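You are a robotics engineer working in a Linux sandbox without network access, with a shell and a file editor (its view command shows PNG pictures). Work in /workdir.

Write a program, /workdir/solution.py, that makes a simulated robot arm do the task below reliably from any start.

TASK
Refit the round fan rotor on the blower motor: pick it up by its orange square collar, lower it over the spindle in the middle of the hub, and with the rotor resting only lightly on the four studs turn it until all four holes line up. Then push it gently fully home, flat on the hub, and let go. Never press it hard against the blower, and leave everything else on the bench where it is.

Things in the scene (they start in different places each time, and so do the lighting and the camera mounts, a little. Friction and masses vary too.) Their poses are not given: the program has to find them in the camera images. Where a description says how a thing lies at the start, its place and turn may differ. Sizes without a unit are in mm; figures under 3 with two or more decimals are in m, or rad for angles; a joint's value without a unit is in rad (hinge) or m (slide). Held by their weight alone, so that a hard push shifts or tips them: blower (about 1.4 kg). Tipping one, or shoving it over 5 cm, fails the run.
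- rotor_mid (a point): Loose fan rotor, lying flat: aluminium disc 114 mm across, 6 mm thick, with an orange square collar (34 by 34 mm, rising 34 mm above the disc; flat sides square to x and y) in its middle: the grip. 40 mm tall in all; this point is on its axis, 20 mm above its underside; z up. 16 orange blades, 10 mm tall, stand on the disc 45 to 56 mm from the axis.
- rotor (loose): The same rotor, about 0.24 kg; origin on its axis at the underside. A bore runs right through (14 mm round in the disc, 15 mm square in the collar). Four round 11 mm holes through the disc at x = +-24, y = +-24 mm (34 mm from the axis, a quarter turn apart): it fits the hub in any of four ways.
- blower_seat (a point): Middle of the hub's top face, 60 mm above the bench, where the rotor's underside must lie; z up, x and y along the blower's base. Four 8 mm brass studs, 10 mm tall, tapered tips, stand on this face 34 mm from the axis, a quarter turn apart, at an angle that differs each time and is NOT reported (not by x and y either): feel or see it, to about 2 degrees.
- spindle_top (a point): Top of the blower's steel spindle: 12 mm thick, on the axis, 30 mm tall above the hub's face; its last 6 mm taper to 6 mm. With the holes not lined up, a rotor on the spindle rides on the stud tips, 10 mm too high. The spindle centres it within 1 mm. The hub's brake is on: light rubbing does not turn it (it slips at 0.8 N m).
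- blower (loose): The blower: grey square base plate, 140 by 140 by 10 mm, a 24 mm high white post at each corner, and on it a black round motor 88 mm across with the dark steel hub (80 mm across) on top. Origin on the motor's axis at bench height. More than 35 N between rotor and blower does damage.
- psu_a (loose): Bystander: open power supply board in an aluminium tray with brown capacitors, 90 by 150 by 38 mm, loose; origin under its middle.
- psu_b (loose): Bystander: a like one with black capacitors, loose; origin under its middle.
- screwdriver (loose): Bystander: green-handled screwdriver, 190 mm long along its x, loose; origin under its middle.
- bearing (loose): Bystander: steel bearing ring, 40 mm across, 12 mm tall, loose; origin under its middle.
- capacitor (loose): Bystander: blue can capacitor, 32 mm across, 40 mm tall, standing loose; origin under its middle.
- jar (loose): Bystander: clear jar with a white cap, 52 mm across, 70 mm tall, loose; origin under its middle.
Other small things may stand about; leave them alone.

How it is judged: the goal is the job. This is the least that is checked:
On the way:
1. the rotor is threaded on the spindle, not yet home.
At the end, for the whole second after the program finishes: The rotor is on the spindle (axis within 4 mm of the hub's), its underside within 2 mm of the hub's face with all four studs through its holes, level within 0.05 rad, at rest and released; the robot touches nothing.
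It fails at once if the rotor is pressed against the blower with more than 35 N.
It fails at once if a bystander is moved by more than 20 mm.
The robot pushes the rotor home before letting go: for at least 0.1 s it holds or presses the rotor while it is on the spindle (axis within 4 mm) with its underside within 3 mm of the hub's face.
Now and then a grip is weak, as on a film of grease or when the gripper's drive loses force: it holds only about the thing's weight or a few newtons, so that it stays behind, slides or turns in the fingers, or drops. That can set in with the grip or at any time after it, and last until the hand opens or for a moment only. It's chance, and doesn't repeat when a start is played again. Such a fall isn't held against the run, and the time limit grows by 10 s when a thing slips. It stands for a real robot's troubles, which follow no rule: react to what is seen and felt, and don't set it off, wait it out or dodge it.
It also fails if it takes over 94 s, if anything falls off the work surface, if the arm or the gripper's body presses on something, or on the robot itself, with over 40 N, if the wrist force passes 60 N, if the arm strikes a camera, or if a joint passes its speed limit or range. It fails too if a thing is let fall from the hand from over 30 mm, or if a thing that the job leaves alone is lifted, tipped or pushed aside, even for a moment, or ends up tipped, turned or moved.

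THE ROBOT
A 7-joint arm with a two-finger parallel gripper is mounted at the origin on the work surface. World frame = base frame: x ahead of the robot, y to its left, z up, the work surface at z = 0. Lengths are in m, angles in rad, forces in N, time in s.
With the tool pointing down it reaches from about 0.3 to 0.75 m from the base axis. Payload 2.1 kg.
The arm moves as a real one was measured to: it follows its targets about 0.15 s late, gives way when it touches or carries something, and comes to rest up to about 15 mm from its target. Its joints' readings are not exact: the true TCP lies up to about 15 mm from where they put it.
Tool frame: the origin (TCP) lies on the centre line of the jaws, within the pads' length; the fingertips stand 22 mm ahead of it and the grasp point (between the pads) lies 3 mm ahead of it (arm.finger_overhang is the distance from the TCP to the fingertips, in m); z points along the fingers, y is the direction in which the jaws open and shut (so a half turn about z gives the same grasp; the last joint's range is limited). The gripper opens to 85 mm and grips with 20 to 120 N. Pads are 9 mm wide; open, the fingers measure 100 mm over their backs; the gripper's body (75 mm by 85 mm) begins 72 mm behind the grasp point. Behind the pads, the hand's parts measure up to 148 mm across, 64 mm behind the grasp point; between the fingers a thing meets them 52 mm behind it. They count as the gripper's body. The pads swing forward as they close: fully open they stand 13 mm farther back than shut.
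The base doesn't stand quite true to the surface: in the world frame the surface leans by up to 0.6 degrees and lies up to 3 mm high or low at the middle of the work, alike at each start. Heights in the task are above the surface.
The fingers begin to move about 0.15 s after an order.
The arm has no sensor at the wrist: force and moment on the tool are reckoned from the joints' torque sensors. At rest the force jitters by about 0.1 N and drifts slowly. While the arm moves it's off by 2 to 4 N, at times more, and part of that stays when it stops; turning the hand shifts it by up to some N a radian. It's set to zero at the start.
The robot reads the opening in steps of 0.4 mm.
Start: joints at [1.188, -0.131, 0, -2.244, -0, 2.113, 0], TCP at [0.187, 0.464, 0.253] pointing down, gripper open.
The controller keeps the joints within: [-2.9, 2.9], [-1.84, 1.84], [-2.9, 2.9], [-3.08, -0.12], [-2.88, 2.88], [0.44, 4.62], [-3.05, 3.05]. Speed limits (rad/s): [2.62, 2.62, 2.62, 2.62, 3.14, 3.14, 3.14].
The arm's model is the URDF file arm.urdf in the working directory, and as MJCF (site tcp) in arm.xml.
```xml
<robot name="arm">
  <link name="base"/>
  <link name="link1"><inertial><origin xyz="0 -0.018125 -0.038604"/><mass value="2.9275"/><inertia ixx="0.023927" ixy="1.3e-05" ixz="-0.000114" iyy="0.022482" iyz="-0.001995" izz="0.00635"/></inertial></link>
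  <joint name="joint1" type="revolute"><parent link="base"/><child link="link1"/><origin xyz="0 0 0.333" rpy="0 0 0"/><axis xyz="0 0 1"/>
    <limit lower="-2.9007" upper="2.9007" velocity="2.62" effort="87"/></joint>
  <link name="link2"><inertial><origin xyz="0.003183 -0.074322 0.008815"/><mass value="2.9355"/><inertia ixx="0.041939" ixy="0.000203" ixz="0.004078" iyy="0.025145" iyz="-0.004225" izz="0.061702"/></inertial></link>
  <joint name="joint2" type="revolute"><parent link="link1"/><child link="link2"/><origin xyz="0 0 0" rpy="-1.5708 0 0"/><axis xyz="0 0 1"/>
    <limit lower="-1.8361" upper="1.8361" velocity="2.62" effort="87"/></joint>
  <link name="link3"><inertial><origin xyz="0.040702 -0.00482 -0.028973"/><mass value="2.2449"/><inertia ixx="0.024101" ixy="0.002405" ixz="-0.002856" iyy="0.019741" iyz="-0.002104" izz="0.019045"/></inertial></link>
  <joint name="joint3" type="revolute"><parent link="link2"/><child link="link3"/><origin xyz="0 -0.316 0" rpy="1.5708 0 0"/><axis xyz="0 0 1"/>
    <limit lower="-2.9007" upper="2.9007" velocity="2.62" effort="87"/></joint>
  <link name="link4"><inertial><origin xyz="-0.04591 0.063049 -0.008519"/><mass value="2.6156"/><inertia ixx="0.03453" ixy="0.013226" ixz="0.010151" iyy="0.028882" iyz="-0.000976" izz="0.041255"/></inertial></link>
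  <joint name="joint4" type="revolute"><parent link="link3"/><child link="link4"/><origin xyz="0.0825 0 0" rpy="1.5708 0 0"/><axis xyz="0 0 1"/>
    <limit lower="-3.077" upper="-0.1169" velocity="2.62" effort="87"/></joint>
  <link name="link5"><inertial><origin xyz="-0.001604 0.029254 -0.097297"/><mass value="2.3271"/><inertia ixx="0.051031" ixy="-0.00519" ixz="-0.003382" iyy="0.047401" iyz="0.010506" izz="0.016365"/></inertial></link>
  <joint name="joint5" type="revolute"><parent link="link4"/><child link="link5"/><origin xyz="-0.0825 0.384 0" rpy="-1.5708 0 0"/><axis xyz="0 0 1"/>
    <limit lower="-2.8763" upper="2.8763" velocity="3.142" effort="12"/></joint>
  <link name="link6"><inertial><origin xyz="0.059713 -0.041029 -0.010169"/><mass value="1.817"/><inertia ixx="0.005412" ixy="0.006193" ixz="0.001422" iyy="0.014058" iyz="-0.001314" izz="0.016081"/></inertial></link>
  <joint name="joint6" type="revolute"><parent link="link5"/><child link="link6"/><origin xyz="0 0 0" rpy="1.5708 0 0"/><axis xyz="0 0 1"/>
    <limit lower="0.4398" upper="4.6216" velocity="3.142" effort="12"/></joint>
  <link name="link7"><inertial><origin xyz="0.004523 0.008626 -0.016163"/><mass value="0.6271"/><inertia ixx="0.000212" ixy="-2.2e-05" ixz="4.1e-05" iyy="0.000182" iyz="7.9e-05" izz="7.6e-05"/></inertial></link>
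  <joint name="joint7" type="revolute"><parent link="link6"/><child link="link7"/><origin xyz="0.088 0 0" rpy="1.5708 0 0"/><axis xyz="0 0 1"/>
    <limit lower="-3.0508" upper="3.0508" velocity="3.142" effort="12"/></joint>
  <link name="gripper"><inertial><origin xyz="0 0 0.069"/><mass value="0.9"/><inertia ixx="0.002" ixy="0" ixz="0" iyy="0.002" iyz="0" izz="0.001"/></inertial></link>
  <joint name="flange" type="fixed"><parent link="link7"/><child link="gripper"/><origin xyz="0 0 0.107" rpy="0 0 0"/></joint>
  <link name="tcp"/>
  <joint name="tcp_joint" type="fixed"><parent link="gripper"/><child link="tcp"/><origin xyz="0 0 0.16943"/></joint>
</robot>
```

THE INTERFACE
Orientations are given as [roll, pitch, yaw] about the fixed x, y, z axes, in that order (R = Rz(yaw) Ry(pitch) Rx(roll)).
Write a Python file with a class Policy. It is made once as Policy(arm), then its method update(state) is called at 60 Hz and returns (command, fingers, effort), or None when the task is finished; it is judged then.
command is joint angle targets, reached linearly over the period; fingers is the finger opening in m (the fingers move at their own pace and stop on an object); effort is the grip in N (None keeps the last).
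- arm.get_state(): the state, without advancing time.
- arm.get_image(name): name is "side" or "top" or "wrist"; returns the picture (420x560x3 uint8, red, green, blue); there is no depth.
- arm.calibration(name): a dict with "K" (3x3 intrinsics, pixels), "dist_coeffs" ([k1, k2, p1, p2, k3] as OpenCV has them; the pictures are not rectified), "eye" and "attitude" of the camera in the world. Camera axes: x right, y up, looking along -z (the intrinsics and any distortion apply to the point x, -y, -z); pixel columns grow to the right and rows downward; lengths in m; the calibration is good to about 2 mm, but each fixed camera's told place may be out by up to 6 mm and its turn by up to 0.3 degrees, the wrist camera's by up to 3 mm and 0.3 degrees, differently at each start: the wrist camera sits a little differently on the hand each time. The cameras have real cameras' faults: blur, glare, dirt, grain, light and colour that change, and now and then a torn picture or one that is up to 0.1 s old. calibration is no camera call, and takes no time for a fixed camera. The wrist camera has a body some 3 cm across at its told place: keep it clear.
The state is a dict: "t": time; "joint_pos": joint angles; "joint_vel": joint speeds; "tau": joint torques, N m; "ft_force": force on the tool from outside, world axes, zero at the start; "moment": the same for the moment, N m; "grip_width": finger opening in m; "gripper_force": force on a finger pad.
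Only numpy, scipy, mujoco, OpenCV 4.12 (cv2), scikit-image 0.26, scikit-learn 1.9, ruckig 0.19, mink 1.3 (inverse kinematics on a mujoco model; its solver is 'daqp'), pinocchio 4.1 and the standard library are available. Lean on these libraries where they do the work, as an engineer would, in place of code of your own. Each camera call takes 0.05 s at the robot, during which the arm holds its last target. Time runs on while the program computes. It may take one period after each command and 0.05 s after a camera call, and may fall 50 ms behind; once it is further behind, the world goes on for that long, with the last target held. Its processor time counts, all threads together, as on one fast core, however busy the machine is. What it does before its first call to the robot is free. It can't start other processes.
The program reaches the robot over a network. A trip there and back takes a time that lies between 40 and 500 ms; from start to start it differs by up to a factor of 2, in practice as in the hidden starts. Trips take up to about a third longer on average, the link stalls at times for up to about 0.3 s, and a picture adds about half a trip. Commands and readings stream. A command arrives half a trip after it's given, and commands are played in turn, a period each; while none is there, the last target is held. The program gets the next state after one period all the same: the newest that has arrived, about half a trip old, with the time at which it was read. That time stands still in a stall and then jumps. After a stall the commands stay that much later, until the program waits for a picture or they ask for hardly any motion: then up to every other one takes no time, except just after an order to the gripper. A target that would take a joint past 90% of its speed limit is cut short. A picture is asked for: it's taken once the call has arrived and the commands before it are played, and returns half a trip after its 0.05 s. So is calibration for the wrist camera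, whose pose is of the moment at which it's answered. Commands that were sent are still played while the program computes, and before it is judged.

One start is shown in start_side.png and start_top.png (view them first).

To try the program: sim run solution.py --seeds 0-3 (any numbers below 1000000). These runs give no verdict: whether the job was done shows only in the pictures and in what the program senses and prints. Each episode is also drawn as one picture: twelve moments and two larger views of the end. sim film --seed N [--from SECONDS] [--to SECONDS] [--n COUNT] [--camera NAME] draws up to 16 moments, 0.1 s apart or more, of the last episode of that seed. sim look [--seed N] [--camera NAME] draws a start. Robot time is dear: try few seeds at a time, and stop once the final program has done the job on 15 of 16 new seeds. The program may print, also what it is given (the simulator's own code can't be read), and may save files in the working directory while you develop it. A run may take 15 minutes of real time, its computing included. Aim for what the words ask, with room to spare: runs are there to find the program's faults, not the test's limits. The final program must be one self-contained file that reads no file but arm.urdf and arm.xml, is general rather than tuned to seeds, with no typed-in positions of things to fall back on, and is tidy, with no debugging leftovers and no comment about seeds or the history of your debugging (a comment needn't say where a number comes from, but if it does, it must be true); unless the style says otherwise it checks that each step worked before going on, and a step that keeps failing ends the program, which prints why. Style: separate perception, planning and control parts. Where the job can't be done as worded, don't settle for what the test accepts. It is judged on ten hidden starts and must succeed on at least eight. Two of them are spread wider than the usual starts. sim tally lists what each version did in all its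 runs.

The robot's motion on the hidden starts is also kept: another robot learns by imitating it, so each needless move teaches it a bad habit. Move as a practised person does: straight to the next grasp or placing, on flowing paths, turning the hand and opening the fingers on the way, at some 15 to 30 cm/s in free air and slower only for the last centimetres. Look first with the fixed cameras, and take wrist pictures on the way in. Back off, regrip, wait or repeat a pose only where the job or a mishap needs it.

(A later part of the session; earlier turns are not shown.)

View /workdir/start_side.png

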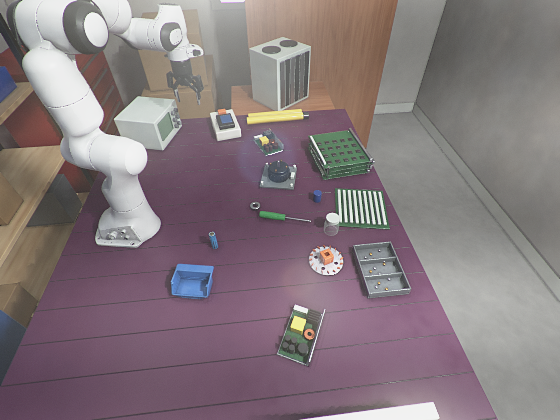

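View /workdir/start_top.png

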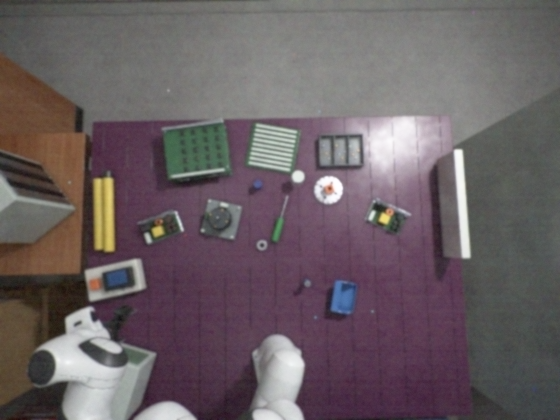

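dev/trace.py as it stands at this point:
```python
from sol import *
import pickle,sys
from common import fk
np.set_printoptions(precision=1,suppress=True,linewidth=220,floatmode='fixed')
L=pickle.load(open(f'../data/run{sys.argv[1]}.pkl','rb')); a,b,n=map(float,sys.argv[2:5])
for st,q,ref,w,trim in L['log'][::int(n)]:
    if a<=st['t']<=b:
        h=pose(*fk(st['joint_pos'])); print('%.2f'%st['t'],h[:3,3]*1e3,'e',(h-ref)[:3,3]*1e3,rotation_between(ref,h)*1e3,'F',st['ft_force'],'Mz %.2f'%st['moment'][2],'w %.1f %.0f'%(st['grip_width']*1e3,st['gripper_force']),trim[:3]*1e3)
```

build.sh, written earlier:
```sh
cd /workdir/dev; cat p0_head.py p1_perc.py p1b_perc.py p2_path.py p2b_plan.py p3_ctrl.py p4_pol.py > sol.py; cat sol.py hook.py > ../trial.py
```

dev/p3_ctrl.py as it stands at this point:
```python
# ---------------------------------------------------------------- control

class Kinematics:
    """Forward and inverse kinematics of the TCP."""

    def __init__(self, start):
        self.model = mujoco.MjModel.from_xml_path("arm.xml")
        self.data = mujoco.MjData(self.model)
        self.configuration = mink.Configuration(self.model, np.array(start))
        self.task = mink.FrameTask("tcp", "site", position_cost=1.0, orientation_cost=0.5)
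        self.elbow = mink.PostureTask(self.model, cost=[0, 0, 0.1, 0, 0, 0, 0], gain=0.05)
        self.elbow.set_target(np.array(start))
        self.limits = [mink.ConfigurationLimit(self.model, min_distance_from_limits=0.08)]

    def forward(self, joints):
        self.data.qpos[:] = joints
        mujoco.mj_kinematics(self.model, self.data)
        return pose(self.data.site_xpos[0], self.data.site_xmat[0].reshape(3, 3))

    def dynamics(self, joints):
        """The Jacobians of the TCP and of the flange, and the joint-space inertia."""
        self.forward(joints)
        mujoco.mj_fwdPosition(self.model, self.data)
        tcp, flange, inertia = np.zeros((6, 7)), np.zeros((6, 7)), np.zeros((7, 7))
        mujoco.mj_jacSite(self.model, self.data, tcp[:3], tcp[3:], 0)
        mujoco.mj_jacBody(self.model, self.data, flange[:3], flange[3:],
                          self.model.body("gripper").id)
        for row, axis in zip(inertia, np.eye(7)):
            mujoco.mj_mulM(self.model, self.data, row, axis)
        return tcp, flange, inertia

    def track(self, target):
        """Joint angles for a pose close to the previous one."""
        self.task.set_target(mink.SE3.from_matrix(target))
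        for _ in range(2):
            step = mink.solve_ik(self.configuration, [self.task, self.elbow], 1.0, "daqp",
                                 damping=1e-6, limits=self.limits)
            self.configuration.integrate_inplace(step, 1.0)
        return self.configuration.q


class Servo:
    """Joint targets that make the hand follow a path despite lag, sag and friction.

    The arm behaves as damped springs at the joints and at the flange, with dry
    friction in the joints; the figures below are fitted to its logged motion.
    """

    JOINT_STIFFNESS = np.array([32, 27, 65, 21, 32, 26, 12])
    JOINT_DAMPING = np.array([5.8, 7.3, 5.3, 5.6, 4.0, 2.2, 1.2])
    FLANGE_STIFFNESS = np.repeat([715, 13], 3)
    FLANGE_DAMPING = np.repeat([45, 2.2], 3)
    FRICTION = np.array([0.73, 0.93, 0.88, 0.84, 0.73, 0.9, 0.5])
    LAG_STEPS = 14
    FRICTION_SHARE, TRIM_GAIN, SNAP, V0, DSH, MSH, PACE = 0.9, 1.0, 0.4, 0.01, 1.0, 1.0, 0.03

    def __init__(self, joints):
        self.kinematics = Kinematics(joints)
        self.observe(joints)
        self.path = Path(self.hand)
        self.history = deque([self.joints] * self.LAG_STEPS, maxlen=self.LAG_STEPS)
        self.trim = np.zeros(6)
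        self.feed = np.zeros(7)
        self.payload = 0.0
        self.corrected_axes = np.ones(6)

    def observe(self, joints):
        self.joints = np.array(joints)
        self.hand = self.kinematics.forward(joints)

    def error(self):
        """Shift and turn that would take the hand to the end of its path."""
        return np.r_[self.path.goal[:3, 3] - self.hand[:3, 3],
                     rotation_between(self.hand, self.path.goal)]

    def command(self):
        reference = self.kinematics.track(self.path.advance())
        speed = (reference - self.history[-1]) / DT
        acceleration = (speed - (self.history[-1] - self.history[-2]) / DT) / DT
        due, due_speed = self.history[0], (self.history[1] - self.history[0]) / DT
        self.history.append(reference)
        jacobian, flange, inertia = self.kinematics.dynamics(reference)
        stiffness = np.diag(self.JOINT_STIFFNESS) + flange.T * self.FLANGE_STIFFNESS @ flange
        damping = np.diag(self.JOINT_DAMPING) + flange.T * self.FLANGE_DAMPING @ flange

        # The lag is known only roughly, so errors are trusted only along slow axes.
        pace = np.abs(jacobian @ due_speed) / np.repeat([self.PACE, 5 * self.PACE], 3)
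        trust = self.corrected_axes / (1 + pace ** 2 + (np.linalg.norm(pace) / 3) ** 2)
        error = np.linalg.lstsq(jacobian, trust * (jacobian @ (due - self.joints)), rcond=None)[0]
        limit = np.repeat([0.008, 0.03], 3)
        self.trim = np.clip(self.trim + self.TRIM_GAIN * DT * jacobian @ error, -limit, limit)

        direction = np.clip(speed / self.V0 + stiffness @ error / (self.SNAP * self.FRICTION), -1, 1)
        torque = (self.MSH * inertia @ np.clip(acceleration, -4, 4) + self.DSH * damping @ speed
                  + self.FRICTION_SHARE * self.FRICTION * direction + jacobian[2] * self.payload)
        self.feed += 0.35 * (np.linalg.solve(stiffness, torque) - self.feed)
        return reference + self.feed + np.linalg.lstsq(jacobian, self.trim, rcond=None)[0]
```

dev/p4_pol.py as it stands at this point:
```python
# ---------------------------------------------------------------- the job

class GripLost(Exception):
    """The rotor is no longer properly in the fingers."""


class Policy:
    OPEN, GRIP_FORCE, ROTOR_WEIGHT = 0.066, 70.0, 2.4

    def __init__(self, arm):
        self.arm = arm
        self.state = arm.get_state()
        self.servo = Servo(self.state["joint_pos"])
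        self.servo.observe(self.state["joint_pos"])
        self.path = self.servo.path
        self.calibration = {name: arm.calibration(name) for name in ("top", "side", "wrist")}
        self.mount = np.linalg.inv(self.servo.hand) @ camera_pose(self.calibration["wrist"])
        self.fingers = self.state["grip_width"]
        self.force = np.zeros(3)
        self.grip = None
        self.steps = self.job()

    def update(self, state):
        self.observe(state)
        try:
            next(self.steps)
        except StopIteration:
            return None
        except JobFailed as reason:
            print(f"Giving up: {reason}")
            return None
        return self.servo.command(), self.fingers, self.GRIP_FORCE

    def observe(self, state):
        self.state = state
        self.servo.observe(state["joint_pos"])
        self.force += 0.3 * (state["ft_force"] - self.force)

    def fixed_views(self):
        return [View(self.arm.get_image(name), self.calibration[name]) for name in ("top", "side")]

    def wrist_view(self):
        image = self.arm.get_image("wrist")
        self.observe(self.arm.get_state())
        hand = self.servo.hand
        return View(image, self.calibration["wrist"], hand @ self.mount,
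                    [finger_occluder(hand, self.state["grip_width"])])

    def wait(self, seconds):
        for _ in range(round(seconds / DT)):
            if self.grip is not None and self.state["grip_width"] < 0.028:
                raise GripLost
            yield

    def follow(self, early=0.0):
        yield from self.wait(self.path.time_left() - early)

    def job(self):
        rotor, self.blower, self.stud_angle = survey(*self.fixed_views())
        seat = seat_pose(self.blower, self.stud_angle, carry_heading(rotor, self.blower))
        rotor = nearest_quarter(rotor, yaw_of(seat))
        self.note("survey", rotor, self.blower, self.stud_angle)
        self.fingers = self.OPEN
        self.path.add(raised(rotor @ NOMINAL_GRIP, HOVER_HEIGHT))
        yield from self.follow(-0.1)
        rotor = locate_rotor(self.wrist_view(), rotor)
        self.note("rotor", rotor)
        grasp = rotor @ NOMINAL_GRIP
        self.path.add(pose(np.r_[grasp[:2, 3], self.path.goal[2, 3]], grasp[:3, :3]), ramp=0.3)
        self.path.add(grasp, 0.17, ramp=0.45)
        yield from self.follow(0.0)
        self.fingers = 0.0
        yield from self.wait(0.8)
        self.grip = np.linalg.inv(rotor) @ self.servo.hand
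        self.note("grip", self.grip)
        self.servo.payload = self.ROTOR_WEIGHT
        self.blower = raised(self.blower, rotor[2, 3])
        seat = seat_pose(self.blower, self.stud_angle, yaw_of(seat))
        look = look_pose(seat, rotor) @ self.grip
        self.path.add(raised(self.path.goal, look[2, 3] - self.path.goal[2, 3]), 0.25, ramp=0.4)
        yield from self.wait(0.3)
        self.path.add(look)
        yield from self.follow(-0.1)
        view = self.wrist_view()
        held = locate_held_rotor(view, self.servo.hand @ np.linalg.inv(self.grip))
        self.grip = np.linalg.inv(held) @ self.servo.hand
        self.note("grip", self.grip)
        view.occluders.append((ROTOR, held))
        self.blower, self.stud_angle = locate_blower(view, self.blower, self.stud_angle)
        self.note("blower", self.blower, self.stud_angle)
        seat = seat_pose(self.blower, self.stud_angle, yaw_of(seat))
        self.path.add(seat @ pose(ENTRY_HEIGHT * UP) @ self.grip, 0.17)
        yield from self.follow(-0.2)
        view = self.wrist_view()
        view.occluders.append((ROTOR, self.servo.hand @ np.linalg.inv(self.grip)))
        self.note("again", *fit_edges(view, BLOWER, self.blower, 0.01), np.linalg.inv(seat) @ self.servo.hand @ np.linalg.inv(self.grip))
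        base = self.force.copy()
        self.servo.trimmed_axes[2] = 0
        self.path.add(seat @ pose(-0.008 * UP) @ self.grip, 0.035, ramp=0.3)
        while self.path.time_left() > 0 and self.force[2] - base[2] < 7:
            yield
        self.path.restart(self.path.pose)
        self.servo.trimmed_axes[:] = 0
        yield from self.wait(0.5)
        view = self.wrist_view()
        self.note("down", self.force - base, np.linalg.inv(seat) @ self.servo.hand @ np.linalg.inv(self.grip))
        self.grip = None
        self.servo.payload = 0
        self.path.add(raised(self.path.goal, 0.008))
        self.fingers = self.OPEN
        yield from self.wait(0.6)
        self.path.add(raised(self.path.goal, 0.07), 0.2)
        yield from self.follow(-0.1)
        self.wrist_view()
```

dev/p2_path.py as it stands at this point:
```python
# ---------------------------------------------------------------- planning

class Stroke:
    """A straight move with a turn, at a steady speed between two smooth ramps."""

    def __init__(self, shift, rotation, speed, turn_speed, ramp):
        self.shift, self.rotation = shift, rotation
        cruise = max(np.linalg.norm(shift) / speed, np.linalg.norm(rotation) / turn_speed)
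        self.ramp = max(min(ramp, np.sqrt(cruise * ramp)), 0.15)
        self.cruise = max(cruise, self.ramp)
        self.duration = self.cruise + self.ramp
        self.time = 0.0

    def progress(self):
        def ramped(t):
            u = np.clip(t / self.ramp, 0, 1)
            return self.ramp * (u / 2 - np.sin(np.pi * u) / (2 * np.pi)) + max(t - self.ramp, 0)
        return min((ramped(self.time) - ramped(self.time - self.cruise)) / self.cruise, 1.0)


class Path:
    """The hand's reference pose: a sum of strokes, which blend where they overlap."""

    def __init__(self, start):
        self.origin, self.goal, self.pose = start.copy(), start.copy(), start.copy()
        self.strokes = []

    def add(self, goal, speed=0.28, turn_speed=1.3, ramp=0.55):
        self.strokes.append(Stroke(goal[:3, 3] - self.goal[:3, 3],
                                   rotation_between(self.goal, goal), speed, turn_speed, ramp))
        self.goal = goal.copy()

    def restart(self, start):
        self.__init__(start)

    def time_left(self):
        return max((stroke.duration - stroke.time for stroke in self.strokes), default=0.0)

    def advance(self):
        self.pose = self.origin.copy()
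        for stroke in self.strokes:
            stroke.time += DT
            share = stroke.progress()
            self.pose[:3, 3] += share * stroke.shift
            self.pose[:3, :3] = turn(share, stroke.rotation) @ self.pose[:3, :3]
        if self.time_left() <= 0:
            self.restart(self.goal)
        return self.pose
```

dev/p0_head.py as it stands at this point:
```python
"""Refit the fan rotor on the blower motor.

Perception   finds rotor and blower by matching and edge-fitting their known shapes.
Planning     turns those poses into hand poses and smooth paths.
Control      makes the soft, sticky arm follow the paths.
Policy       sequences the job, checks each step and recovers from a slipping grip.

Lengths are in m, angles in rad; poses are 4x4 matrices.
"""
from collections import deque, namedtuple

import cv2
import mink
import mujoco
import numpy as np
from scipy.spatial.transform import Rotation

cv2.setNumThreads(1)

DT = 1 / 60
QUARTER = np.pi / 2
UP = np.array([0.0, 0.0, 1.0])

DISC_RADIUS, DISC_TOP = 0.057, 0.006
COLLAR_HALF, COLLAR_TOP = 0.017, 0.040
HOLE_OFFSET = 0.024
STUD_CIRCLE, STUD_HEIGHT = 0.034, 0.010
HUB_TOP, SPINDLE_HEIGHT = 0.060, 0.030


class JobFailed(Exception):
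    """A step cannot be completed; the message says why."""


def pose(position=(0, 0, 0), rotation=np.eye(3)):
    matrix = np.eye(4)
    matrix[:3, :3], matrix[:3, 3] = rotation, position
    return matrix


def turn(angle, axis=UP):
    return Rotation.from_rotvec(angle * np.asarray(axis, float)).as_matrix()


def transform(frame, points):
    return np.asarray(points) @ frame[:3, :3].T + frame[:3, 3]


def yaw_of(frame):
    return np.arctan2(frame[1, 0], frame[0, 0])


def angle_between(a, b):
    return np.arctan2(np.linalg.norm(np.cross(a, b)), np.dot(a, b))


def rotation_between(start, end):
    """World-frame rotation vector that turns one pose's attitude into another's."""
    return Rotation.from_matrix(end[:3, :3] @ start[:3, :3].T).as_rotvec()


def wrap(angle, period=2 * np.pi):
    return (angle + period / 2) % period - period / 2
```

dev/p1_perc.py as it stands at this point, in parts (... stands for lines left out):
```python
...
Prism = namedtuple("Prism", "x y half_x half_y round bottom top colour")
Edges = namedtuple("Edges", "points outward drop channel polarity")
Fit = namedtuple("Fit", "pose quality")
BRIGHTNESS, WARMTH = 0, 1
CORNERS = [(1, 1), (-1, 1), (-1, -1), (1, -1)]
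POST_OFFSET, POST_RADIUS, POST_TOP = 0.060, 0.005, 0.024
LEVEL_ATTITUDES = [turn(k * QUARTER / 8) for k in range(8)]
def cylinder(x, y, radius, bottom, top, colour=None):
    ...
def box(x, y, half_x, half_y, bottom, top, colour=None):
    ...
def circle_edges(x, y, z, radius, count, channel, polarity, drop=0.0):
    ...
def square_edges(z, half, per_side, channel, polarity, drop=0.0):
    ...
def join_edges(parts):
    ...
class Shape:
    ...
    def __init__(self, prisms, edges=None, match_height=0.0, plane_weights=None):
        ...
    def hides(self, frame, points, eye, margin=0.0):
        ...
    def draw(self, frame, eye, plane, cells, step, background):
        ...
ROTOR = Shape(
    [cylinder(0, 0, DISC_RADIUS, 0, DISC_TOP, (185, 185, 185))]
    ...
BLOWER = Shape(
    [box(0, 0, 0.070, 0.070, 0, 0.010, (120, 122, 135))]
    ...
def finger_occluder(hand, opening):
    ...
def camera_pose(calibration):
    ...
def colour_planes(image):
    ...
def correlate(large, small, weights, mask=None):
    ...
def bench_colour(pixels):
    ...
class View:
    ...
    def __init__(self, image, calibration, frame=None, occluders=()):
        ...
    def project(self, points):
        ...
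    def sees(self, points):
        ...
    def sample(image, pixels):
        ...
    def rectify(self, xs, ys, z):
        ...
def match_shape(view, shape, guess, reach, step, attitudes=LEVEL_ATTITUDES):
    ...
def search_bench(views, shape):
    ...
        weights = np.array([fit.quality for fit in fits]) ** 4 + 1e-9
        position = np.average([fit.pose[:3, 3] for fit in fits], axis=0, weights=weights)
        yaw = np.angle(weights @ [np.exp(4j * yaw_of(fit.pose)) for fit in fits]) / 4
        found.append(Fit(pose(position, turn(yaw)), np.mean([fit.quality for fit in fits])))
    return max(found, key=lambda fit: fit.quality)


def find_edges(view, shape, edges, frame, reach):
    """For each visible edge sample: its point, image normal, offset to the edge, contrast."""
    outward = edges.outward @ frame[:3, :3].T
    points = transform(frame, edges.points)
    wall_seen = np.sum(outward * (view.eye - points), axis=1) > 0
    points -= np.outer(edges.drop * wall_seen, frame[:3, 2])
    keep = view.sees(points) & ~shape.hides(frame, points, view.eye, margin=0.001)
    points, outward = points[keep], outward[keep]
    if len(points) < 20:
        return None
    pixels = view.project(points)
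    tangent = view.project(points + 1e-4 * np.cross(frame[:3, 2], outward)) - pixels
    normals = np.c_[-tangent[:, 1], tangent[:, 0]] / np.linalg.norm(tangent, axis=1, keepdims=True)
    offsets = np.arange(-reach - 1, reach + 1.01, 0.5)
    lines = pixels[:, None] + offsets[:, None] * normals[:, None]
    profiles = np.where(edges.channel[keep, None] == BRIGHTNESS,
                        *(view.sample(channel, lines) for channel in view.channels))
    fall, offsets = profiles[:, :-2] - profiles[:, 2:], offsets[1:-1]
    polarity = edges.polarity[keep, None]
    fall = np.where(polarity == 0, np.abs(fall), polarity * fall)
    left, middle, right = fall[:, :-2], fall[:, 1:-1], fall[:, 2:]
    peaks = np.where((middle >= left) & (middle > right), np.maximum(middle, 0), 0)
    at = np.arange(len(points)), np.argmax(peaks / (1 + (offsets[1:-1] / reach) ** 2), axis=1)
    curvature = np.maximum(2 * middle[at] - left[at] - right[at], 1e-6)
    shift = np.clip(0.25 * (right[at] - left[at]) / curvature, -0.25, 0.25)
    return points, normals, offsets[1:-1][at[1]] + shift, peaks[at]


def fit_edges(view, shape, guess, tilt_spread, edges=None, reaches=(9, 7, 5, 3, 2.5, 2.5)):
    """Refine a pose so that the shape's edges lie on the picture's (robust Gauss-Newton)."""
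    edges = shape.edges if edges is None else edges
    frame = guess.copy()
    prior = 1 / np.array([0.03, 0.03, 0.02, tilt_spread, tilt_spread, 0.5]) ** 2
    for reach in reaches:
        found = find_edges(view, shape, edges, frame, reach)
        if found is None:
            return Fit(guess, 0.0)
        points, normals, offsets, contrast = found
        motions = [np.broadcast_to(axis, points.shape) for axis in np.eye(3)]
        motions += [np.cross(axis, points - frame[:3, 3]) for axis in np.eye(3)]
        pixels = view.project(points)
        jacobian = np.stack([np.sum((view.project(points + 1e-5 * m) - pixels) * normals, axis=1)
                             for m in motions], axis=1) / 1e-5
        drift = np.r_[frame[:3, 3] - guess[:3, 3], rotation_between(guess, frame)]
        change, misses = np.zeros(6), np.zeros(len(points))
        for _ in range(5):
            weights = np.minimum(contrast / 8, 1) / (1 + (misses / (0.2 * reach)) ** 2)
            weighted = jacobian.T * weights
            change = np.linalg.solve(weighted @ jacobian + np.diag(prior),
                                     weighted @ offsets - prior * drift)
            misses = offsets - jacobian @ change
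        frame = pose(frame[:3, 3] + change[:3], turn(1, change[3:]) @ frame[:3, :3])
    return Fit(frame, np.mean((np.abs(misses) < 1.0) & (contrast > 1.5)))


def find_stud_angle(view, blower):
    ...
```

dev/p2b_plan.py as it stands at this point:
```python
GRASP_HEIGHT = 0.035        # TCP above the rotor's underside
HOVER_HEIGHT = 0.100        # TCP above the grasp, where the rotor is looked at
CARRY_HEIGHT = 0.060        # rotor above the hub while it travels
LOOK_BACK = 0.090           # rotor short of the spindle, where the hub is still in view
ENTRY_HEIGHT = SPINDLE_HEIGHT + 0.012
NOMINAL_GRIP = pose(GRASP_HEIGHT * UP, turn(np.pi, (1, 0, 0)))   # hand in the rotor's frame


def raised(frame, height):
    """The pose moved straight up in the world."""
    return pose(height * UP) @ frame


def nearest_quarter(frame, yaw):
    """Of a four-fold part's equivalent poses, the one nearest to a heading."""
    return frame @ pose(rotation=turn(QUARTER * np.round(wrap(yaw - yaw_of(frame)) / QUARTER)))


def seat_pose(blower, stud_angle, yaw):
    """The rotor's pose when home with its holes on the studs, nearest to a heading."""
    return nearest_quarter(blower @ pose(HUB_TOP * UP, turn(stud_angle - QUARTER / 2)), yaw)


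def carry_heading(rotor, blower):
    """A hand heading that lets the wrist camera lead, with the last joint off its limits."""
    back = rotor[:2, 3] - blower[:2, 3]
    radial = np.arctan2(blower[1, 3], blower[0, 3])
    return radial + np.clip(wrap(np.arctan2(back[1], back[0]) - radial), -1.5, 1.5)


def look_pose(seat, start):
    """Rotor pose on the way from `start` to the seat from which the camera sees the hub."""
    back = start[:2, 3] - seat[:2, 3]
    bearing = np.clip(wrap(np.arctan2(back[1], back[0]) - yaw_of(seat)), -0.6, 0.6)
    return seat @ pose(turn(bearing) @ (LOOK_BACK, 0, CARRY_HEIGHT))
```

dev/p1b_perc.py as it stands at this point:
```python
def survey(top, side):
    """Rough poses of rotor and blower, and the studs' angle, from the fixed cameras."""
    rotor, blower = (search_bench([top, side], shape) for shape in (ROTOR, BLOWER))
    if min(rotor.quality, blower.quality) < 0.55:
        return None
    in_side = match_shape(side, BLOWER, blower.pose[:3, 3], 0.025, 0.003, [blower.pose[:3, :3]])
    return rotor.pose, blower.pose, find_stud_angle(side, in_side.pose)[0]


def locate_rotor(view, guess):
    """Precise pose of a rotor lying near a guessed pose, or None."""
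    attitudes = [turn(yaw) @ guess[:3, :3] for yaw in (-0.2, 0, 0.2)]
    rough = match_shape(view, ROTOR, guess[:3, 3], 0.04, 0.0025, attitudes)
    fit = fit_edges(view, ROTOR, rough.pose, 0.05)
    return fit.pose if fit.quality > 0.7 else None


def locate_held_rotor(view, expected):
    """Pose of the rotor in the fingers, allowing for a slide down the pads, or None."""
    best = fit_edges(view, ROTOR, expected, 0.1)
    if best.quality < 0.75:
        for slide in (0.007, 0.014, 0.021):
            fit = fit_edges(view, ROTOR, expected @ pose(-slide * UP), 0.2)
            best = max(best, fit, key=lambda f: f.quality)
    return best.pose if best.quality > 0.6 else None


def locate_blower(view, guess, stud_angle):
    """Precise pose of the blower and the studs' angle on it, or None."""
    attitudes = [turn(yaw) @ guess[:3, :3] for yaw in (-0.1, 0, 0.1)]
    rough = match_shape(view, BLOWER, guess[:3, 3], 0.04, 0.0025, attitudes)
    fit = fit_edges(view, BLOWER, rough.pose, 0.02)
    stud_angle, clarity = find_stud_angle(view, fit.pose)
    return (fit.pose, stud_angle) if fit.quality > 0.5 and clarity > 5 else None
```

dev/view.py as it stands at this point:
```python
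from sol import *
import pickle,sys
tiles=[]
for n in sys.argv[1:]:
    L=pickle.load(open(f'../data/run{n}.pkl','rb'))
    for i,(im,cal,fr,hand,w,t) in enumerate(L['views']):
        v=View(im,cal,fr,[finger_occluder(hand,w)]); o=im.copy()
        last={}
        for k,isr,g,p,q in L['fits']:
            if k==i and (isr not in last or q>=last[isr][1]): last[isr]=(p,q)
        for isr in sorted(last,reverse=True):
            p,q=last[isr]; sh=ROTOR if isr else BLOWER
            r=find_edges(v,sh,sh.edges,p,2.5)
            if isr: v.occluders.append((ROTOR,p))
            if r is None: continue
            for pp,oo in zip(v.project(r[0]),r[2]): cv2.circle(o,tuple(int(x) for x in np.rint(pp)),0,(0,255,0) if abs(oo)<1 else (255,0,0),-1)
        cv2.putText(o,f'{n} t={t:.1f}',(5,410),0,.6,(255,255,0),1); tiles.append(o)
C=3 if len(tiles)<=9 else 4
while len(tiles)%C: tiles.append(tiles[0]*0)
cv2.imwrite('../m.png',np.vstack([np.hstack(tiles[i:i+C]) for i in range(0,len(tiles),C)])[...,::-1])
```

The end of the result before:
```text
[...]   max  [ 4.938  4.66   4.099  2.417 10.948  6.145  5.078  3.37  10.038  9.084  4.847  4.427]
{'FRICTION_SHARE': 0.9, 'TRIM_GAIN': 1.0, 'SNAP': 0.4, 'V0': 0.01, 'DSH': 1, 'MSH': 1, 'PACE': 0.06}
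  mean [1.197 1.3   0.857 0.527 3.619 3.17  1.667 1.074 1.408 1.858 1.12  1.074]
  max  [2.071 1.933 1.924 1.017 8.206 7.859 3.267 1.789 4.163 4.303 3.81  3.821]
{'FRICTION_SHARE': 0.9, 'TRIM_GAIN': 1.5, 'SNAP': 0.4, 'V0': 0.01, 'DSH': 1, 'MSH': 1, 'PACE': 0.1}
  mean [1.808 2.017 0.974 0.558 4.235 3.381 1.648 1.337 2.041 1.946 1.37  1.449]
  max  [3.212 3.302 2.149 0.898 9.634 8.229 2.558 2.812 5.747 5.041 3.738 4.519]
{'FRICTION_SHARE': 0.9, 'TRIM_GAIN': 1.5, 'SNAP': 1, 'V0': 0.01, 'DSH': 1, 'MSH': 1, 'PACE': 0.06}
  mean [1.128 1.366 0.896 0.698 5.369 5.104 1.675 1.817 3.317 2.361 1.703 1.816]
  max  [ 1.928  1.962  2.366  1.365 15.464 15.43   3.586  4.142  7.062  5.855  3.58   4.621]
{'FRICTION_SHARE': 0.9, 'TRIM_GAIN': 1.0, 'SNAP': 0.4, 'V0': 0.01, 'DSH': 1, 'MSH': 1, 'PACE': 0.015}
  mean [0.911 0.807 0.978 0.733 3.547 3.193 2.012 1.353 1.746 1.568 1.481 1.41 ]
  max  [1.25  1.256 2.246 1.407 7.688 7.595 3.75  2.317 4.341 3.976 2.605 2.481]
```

```bash
cd /workdir/dev; python3 - <<'E'
s=open('p3_ctrl.py').read()
s=s.replace('''    LAG_STEPS = 14
    FRICTION_SHARE, TRIM_GAIN, SNAP, V0, DSH, MSH, PACE = 0.9, 1.0, 0.4, 0.01, 1.0, 1.0, 0.03
''','''    LAG_STEPS = 14          # from a command to the reading that shows its effect
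    TRIM_GAIN = 1.0         # 1/s
    TRIM_LIMIT = np.repeat([0.008, 0.03], 3)
    SLOW = np.repeat([0.03, 0.15], 3)
''').replace("corrected_axes","trimmed_axes")
a=s.index("        pace = np.abs"); b=s.index("        self.feed +=")
s=s[:a]+'''        pace = np.abs(jacobian @ due_speed) / self.SLOW
        trust = self.trimmed_axes / (1 + pace ** 2 + (np.linalg.norm(pace) / 3) ** 2)
        self.trim += self.TRIM_GAIN * DT * trust * (jacobian @ (due - self.joints))
        self.trim = np.clip(self.trim, -self.TRIM_LIMIT, self.TRIM_LIMIT)

        drag = damping @ speed + self.FRICTION * np.clip(speed / 0.01, -1, 1)
        torque = inertia @ np.clip(acceleration, -4, 4) + 0.9 * drag + jacobian[2] * self.payload
'''+s[b:]
open('p3_ctrl.py','w').write(s)

s=open('p2_path.py').read()
s=s.replace('''        self.origin, self.goal, self.pose = start.copy(), start.copy(), start.copy()
        self.strokes = []
''','''        self.hold(start)

    def hold(self, start):
        """Drop all strokes and stand at a pose."""
        self.origin = self.goal = self.previous = self.pose = start
        self.strokes = []
''').replace('''    def restart(self, start):
        self.__init__(start)
''','''    def brake(self, seconds=0.35):
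        """Come smoothly to rest, as in the second half of a stroke at the present speed."""
        shift = (self.pose[:3, 3] - self.previous[:3, 3]) / DT * seconds / 2
        rotation = rotation_between(self.previous, self.pose) / DT * seconds / 2
        self.origin, self.goal = (moved(self.pose, k * shift, k * rotation) for k in (-1, 1))
        self.strokes = [Stroke(2 * shift, 2 * rotation, seconds, seconds, time=seconds)]
''')
a=s.index("    def __init__(self, shift"); b=s.index("    def progress")
s=s[:a]+'''    def __init__(self, shift, rotation, cruise, ramp, time=0.0):
        self.shift, self.rotation = shift, rotation
        self.cruise, self.ramp, self.time = cruise, ramp, time
        self.duration = cruise + ramp

'''+s[b:]
a=s.index("        self.strokes.append"); b=s.index("    def brake")
s=s[:a]+'''        """Go on to a pose, starting now, at no more than the given speeds."""
        shift, rotation = goal[:3, 3] - self.goal[:3, 3], rotation_between(self.goal, goal)
        cruise = max(np.linalg.norm(shift) / speed, np.linalg.norm(rotation) / turn_speed)
        ramp = max(min(ramp, np.sqrt(cruise * ramp)), 0.15)
        self.strokes.append(Stroke(shift, rotation, max(cruise, ramp), ramp))
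        self.goal = goal

'''+s[b:]
a=s.index("    def advance")
s=s[:a]+'''    def advance(self):
        self.previous, self.pose = self.pose, self.origin
        for stroke in self.strokes:
            stroke.time += DT
            share = stroke.progress()
            self.pose = moved(self.pose, share * stroke.shift, share * stroke.rotation)
        if self.time_left() <= 0:
            self.hold(self.goal)
        return self.pose


'''
open('p2_path.py','w').write(s)
s=open('p0_head.py').read()
s=s.replace('''def transform(''','''def moved(frame, shift, rotation=(0, 0, 0)):
    """The pose shifted, and turned about its own origin by a world-frame rotation vector."""
    return pose(frame[:3, 3] + shift, turn(1, rotation) @ frame[:3, :3])


def relative(base, frame):
    """A pose as seen from another."""
    return np.linalg.inv(base) @ frame


def transform(''')
s=s.replace('''def angle_between(a, b):
    return np.arctan2(np.linalg.norm(np.cross(a, b)), np.dot(a, b))
''','''def tilt_of(frame):
    return np.arccos(np.clip(frame[2, 2], -1, 1))
''')
s=s.replace('''class JobFailed(Exception):
    """A step cannot be completed; the message says why."""


''','')
open('p0_head.py','w').write(s)
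s=open('p1_perc.py').read()
s=s.replace("pose(frame[:3, 3] + change[:3], turn(1, change[3:]) @ frame[:3, :3])","moved(frame, change[:3], change[3:])")
open('p1_perc.py','w').write(s)
s=open('p2b_plan.py').read()
s=s.replace("return pose(height * UP) @ frame","return moved(frame, height * UP)")
s+='''def is_threaded(seat, rotor):
    offset = relative(seat, rotor)
    return (np.hypot(*offset[:2, 3]) < 0.006 and offset[2, 3] < SPINDLE_HEIGHT - 0.008
            and tilt_of(offset) < 0.15)


def is_home(seat, rotor):
    return is_threaded(seat, rotor) and relative(seat, rotor)[2, 3] < 0.4 * STUD_HEIGHT


'''
open('p2b_plan.py','w').write(s)
E
cat > p1b_perc.py <<'E'
def best_of(fits):
    return max(fits, key=lambda fit: fit.quality)


def survey(top, side):
    """Rough poses of rotor and blower, and the studs' angle, from the fixed cameras."""
    rotor, blower = (search_bench([top, side], shape) for shape in (ROTOR, BLOWER))
    if min(rotor.quality, blower.quality) < 0.55:
        return None
    in_side = match_shape(side, BLOWER, blower.pose[:3, 3], 0.025, 0.003, [blower.pose[:3, :3]])
    return rotor.pose, blower.pose, find_stud_angle(side, in_side.pose)[0]


def locate_rotor(view, guess):
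    """Precise pose of a rotor lying near a guessed pose, or None."""
    attitudes = [turn(yaw) @ guess[:3, :3] for yaw in (-0.2, 0, 0.2)]
    rough = match_shape(view, ROTOR, guess[:3, 3], 0.04, 0.0025, attitudes)
    fit = fit_edges(view, ROTOR, rough.pose, 0.05)
    if fit.quality < 0.8:
        fit = best_of([fit, search_fallen_rotor(view, guess)])
    return fit.pose if fit.quality > 0.6 else None


def search_fallen_rotor(view, guess):
    """Wide search for a rotor at any turn, on the bench, on the blower or propped up."""
    rough = best_of(match_shape(view, ROTOR, np.r_[guess[:2, 3], z], 0.11, 0.005, LEVEL_ATTITUDES[::3])
                    for z in (0.0, 0.035, 0.07))
    ray = rough.pose[:3, 3] - view.eye
    tilts = [np.eye(3)] + [turn(tilt, turn(k * np.pi / 4)[0]) for tilt in (0.3, 0.6) for k in range(8)]
    matches = [match_shape(view, ROTOR, view.eye + ray * (z - view.eye[2]) / ray[2], 0.02, 0.004,
                           [tilt @ level for tilt in tilts for level in LEVEL_ATTITUDES[::3]])
               for z in (0.005, 0.035, 0.065)]
    fits = []
    for match in matches:
        for yaw in (-0.2, 0, 0.2):
            first = fit_edges(view, ROTOR, match.pose @ pose(rotation=turn(yaw)), 0.5, (14, 12, 9, 7))
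            fits.append(fit_edges(view, ROTOR, first.pose, 0.5))
    return best_of(fits)


def locate_held_rotor(view, expected):
    """Pose of the rotor in the fingers, allowing for a slide or a tip on the pads, or None."""
    best = fit_edges(view, ROTOR, expected, 0.1)
    if best.quality < 0.8:
        pivot = pose(0.75 * COLLAR_TOP * UP)
        slips = [pivot @ pose(-slide * UP, turn(tip, (0, 1, 0))) @ np.linalg.inv(pivot)
                 for slide in (-0.006, 0.006, 0.014, 0.022) for tip in (-0.25, 0, 0.25)]
        best = best_of([best] + [fit_edges(view, ROTOR, expected @ slip, 0.3) for slip in slips])
    return best.pose if best.quality > 0.55 else None


def locate_blower(view, guess):
    """Precise pose of the blower from a rough one, or None."""
    attitudes = [turn(yaw) @ guess[:3, :3] for yaw in (-0.1, 0, 0.1)]
    rough = match_shape(view, BLOWER, guess[:3, 3], 0.04, 0.0025, attitudes)
    fit = fit_edges(view, BLOWER, rough.pose, 0.02)
    if fit.quality < 0.75:
        fit = best_of([fit] + [fit_edges(view, BLOWER, start, 0.02) for start in (fit.pose, guess)])
    return fit.pose if fit.quality > 0.5 else None


def refine_blower(view, known):
    """The blower's pose from the part of its base that shows past the rotor, or None."""
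    fit = fit_edges(view, BLOWER, known, 0.003)
    return fit.pose if fit.quality > 0.6 else locate_blower(view, known)


E
sed -i 's/def fit_edges(view, shape, guess, tilt_spread, edges=None, reaches/def fit_edges(view, shape, guess, tilt_spread, reaches/; /edges = shape.edges if edges is None else edges/d; s/find_edges(view, shape, edges, frame, reach)/find_edges(view, shape, frame, reach)/; s/^    outward = edges.outward @/    edges = shape.edges\n&/' p1_perc.py; sed -i 's/find_edges(v,sh,sh.edges,/find_edges(v,sh,/' view.py
cat > p4_pol.py <<'E'
# ---------------------------------------------------------------- the job

class JobFailed(Exception):
    """A step keeps failing; the message says why."""


class Mishap(Exception):
    """The rotor is not, or no longer, in the fingers: it must be found and picked again."""


class Policy:
    """Runs the job as a generator that yields once per control period."""

    OPENING = 0.066         # clears the collar and stays inside the blades
    EMPTY = 0.026           # narrower than this, the fingers hold nothing
    GRIP_FORCE = 70.0
    ROTOR_WEIGHT = 2.4
    PUSH_FORCE = 7.0        # a lowering stops at this force
    BUMP_FORCE = 14.0       # an approach stops at this force

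    def __init__(self, arm):
        self.arm = arm
        self.state = arm.get_state()
        self.servo = Servo(self.state["joint_pos"])
        self.path = self.servo.path
        self.calibration = {name: arm.calibration(name) for name in ("top", "side", "wrist")}
        self.mount = relative(self.servo.hand, camera_pose(self.calibration["wrist"]))
        self.fingers = self.OPENING
        self.force = np.zeros(3)
        self.free_force = 0.0       # upward force reading with the held rotor touching nothing
        self.grip = None            # the hand's pose in the rotor's frame while it is held
        self.rotor = self.blower = self.stud_angle = self.heading = None
        self.steps = self.job()

    def update(self, state):
        self.observe(state)
        try:
            next(self.steps)
        except StopIteration:
            return None
        except JobFailed as reason:
            print(f"Giving up: {reason}.")
            return None
        return self.servo.command(), self.fingers, self.GRIP_FORCE

    # Sensing

    def observe(self, state):
        self.state = state
        self.servo.observe(state["joint_pos"])
        self.force += 0.3 * (state["ft_force"] - self.force)
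        if self.grip is not None and state["grip_width"] > self.EMPTY:
            self.rotor = self.servo.hand @ np.linalg.inv(self.grip)

    @property
    def seat(self):
        return seat_pose(self.blower, self.stud_angle, self.heading)

    def fixed_views(self):
        return [View(self.arm.get_image(name), self.calibration[name]) for name in ("top", "side")]

    def wrist_view(self):
        image = self.arm.get_image("wrist")
        self.observe(self.arm.get_state())
        hand = self.servo.hand
        return View(image, self.calibration["wrist"], hand @ self.mount,
                    [finger_occluder(hand, self.state["grip_width"])])

    def look(self, find_rotor, find_blower):
        """Measure rotor and blower in one wrist picture, which is returned."""
        for _ in range(3):
            view = self.wrist_view()
            self.check_grip()
            rotor = find_rotor(view, self.rotor)
            if rotor is None:
                continue
            view.occluders.append((ROTOR, rotor))
            blower = find_blower(view, self.blower)
            if blower is not None:
                self.rotor, self.blower = nearest_quarter(rotor, yaw_of(self.rotor)), blower
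                if self.grip is not None:
                    self.grip = relative(self.rotor, self.servo.hand)
                self.note("look", relative(self.seat, self.rotor), self.grip)#DBG
                return view
        raise JobFailed(f"the wrist camera cannot make out the {'rotor' if rotor is None else 'blower'}")

    def check_grip(self):
        if self.grip is not None and self.state["grip_width"] < self.EMPTY:
            raise Mishap("the rotor slipped out of the fingers")

    # Moving

    def wait(self, seconds, until=lambda: False):
        """Let time pass; returns whether the condition ended the wait."""
        for _ in range(round(seconds / DT)):
            self.check_grip()
            if until():
                return True
            yield
        return False

    def follow(self, settle=0.0, until=lambda: False):
        """Wait for the end of the path, plus `settle` seconds (less, if negative)."""
        return (yield from self.wait(self.path.time_left() + settle, until))

    def move_rotor(self, goal, **pace):
        self.path.add(goal @ self.grip, **pace)

    def open_fingers(self):
        self.fingers, self.grip, self.servo.payload = self.OPENING, None, 0.0
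        self.servo.trimmed_axes[:] = 0
        if not (yield from self.wait(1.5, lambda: self.state["grip_width"] > 0.045)):
            raise JobFailed("the fingers do not open")
        self.servo.trimmed_axes[:] = 1

    # Steps

    def job(self):
        self.look_over_bench()
        hover = HOVER_HEIGHT
        for attempt in range(5):
            try:
                yield from self.find_rotor(hover, first=attempt == 0)
                yield from self.grasp()
                if not is_threaded(self.seat, self.rotor):
                    yield from self.carry()
                    yield from self.thread()
                else:
                    self.heading, self.free_force = yaw_of(self.rotor), self.force[2]
                yield from self.bring_home()
                yield from self.let_go()
                if is_home(self.seat, self.rotor):
                    print("The rotor is home.")
                    return
                print("The rotor is not home after letting go; taking it again.")
                hover = RETREAT_HEIGHT
            except Mishap as mishap:
                print(f"Trying again: {mishap}.")
                yield from self.recover()
                hover = self.path.goal[2, 3] - self.rotor[2, 3] - GRASP_HEIGHT
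        raise JobFailed("the rotor was still not home after five grasps")

    def look_over_bench(self):
        for _ in range(3):
            found = survey(*self.fixed_views())
            if found is not None:
                self.rotor, self.blower, self.stud_angle = found
                self.heading = carry_heading(self.rotor, self.blower)
                self.heading = yaw_of(self.seat)
                self.note("survey", self.rotor, self.blower, np.degrees(self.stud_angle))#DBG
                return
        raise JobFailed("the fixed cameras do not show both rotor and blower")

    def find_rotor(self, hover, first):
        """Go above the rotor and measure its pose with the wrist camera."""
        guess = nearest_quarter(self.rotor, self.heading)
        self.path.add(raised(pose(guess[:3, 3], turn(yaw_of(guess))) @ NOMINAL_GRIP, hover))
        yield from self.follow(0.1)
        for _ in range(3):
            view = self.wrist_view()
            rotor = locate_rotor(view, guess)
            if rotor is not None:
                break
        else:
            raise Mishap("the rotor is not where it was expected")
        if tilt_of(rotor) > 0.9:
            raise JobFailed("the rotor lies too steeply to be taken by its collar")
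        self.rotor = nearest_quarter(rotor, yaw_of(guess))
        if first:
            # The fixed cameras and the arm disagree by much the same amount at the blower.
            self.blower = moved(self.blower, rotor[:3, 3] - guess[:3, 3])
        elif np.hypot(*(rotor - self.blower)[:2, 3]) < 0.04:
            view.occluders.append((ROTOR, rotor))
            blower = locate_blower(view, self.blower)
            self.blower = self.blower if blower is None else blower

    def grasp(self):
        """Come down the rotor's axis and close on the collar."""
        goal = self.rotor @ NOMINAL_GRIP
        offset = relative(goal, self.path.goal)[:3, 3]
        self.path.add(goal @ pose(offset[2] * UP), ramp=0.4)
        yield from self.follow(-0.55)
        self.path.add(goal, speed=0.2, ramp=0.5)
        free = self.force.copy()
        if (yield from self.follow(-0.1, lambda: np.linalg.norm(self.force - free) > self.BUMP_FORCE)):
            raise Mishap("the fingers met something on the way to the collar")
        for _ in range(2):
            self.fingers = 0.0
            firm = yield from self.wait(1.2, lambda: self.state["gripper_force"] > self.GRIP_FORCE / 2
                                        and self.state["grip_width"] < 0.04)
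            if firm or self.state["grip_width"] < self.EMPTY:
                break
            yield from self.open_fingers()
        if not firm or self.state["grip_width"] < self.EMPTY:
            raise Mishap("the fingers did not get a firm hold of the collar")
        self.grip = relative(self.rotor, self.servo.hand)
        self.grip[1, 3] = 0.0       # the jaws centre the collar
        self.servo.payload = self.ROTOR_WEIGHT

    def carry(self):
        """Lift the rotor, bring it near the blower and measure the hub and its studs."""
        goal = look_pose(self.seat, self.rotor) @ self.grip
        self.path.add(raised(self.path.goal, max(goal[2, 3] - self.path.goal[2, 3], 0.05)),
                      speed=0.25, ramp=0.4)
        yield from self.wait(0.35)
        self.path.add(goal)
        yield from self.follow(0.05)
        view = self.look(locate_held_rotor, locate_blower)
        angle, clarity = find_stud_angle(view, self.blower)
        self.note("studs", np.degrees(angle), clarity)#DBG
        if clarity > 8:
            self.stud_angle = angle
        self.heading = yaw_of(self.seat)

    def thread(self):
        """Centre the rotor above the spindle and lower it until it stops."""
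        for _ in range(3):
            entry = self.seat @ pose(ENTRY_HEIGHT * UP)
            sag = (entry - self.rotor)[2, 3]
            if sag > 0:
                self.path.add(raised(self.path.goal, sag), speed=0.1, ramp=0.3)
                yield from self.follow(-0.1)
            self.servo.trimmed_axes[:] = 1
            self.move_rotor(entry, speed=0.2, ramp=0.45)
            yield from self.follow(0.12)
            self.look(locate_held_rotor, refine_blower)
            self.free_force = self.force[2]
            entry = self.seat @ pose(ENTRY_HEIGHT * UP)
            self.move_rotor(entry, speed=0.04, turn_speed=0.4, ramp=0.2)
            yield from self.follow(-0.3)
            yield from self.press()
            if is_threaded(self.seat, self.rotor):
                return
        raise JobFailed("the rotor does not go onto the spindle")

    def press(self):
        """Lower the rotor until it bears gently on something, and look where that is."""
        self.servo.trimmed_axes[2] = 0
        self.move_rotor(self.seat @ pose(-PUSH_DEPTH * UP), speed=0.035, ramp=0.3)
        yield from self.follow(until=lambda: self.rotor_height() < SPINDLE_HEIGHT - 0.006
                               or self.load() > self.PUSH_FORCE)
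        self.servo.trimmed_axes[:] = 0
        if (yield from self.follow(until=lambda: self.load() > self.PUSH_FORCE)):
            self.path.brake(0.1)
        yield from self.follow(0.1)
        self.look(locate_held_rotor, refine_blower)
        self.note("pressed", self.load())#DBG

    def rotor_height(self):
        return relative(self.blower, self.rotor)[2, 3] - HUB_TOP

    def load(self):
        return self.force[2] - self.free_force

    def bring_home(self):
        """While the rotor rides on the studs, turn it until it drops, then push it home."""
        for _ in range(3):
            if is_home(self.seat, self.rotor):
                return
            if self.rotor_height() > 0.6 * STUD_HEIGHT:
                yield from self.turn_on_studs()
            # The studs are in the holes: take the angle from the rotor, so nothing binds.
            self.stud_angle = yaw_of(relative(self.blower, self.rotor)) + QUARTER / 2
            self.heading = yaw_of(self.rotor)
            self.move_rotor(self.seat @ pose((self.rotor_height() - REST_DEPTH / 2) * UP), speed=0.03)
            yield from self.follow(0.2)
            yield from self.press()
        if not is_home(self.seat, self.rotor):
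            raise JobFailed("the rotor does not go down over the studs")

    def turn_on_studs(self):
        """Rest the rotor lightly on the studs and turn it until it starts to sink."""
        start = self.rotor_height()
        resting = self.seat @ pose((start - REST_DEPTH) * UP)
        roomy = np.sign(self.state["joint_pos"][6]) or 1.0     # the way that unwinds the wrist
        for angle in (0.0, -0.12 * roomy, QUARTER * roomy):
            self.move_rotor(resting @ pose(rotation=turn(angle)), speed=0.03, turn_speed=0.15, ramp=0.2)
            if (yield from self.follow(until=lambda: self.rotor_height() < start - 0.0015)):
                self.path.brake(0.1)
                self.note("sank", relative(self.seat, self.rotor))#DBG
                return
        self.look(locate_held_rotor, refine_blower)

    def let_go(self):
        """Ease off, open, draw straight up and look at the result."""
        eased = self.servo.hand
        self.path.add(eased, speed=0.04, ramp=0.15)
        yield from self.open_fingers()
        self.path.add(raised(eased, RETREAT_HEIGHT), speed=0.2, ramp=0.4)
        yield from self.follow(0.05)
        self.look(locate_held_rotor, refine_blower)

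    def recover(self):
        """Stop, open, rise clear of the bench, and work out where the rotor went."""
        self.path.brake()
        yield from self.open_fingers()
        self.path.add(raised(self.path.goal, max(SEARCH_HEIGHT - self.path.goal[2, 3], 0.0)))
        yield from self.follow()
        seen = search_bench(self.fixed_views(), ROTOR)
        self.note("recover", seen.pose, seen.quality, self.rotor)#DBG
        if seen.quality > 0.6 and np.hypot(*(seen.pose - self.rotor)[:2, 3]) < 0.3:
            self.rotor = seen.pose
        else:
            self.rotor = pose(np.r_[self.rotor[:2, 3], 0.0], turn(yaw_of(self.rotor)))
E
python3 - <<'E'
s=open('/workdir/dev/p2b_plan.py').read()
s=s.replace("NOMINAL_GRIP =","""PUSH_DEPTH = 0.010          # aiming this far below the seat, the soft arm pushes with some 8 N
REST_DEPTH = 0.006          # and this far below the studs' tips, it rests on them lightly
RETREAT_HEIGHT = 0.070
SEARCH_HEIGHT = 0.220       # TCP above the bench while looking for a fallen rotor
NOMINAL_GRIP =""",1)
open('/workdir/dev/p2b_plan.py','w').write(s)
E
sh build.sh; cd ..; sim run trial.py --seeds 1-2; cd dev; python3 view.py 1 2; python3 trace.py 1 3.5 20 6
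```

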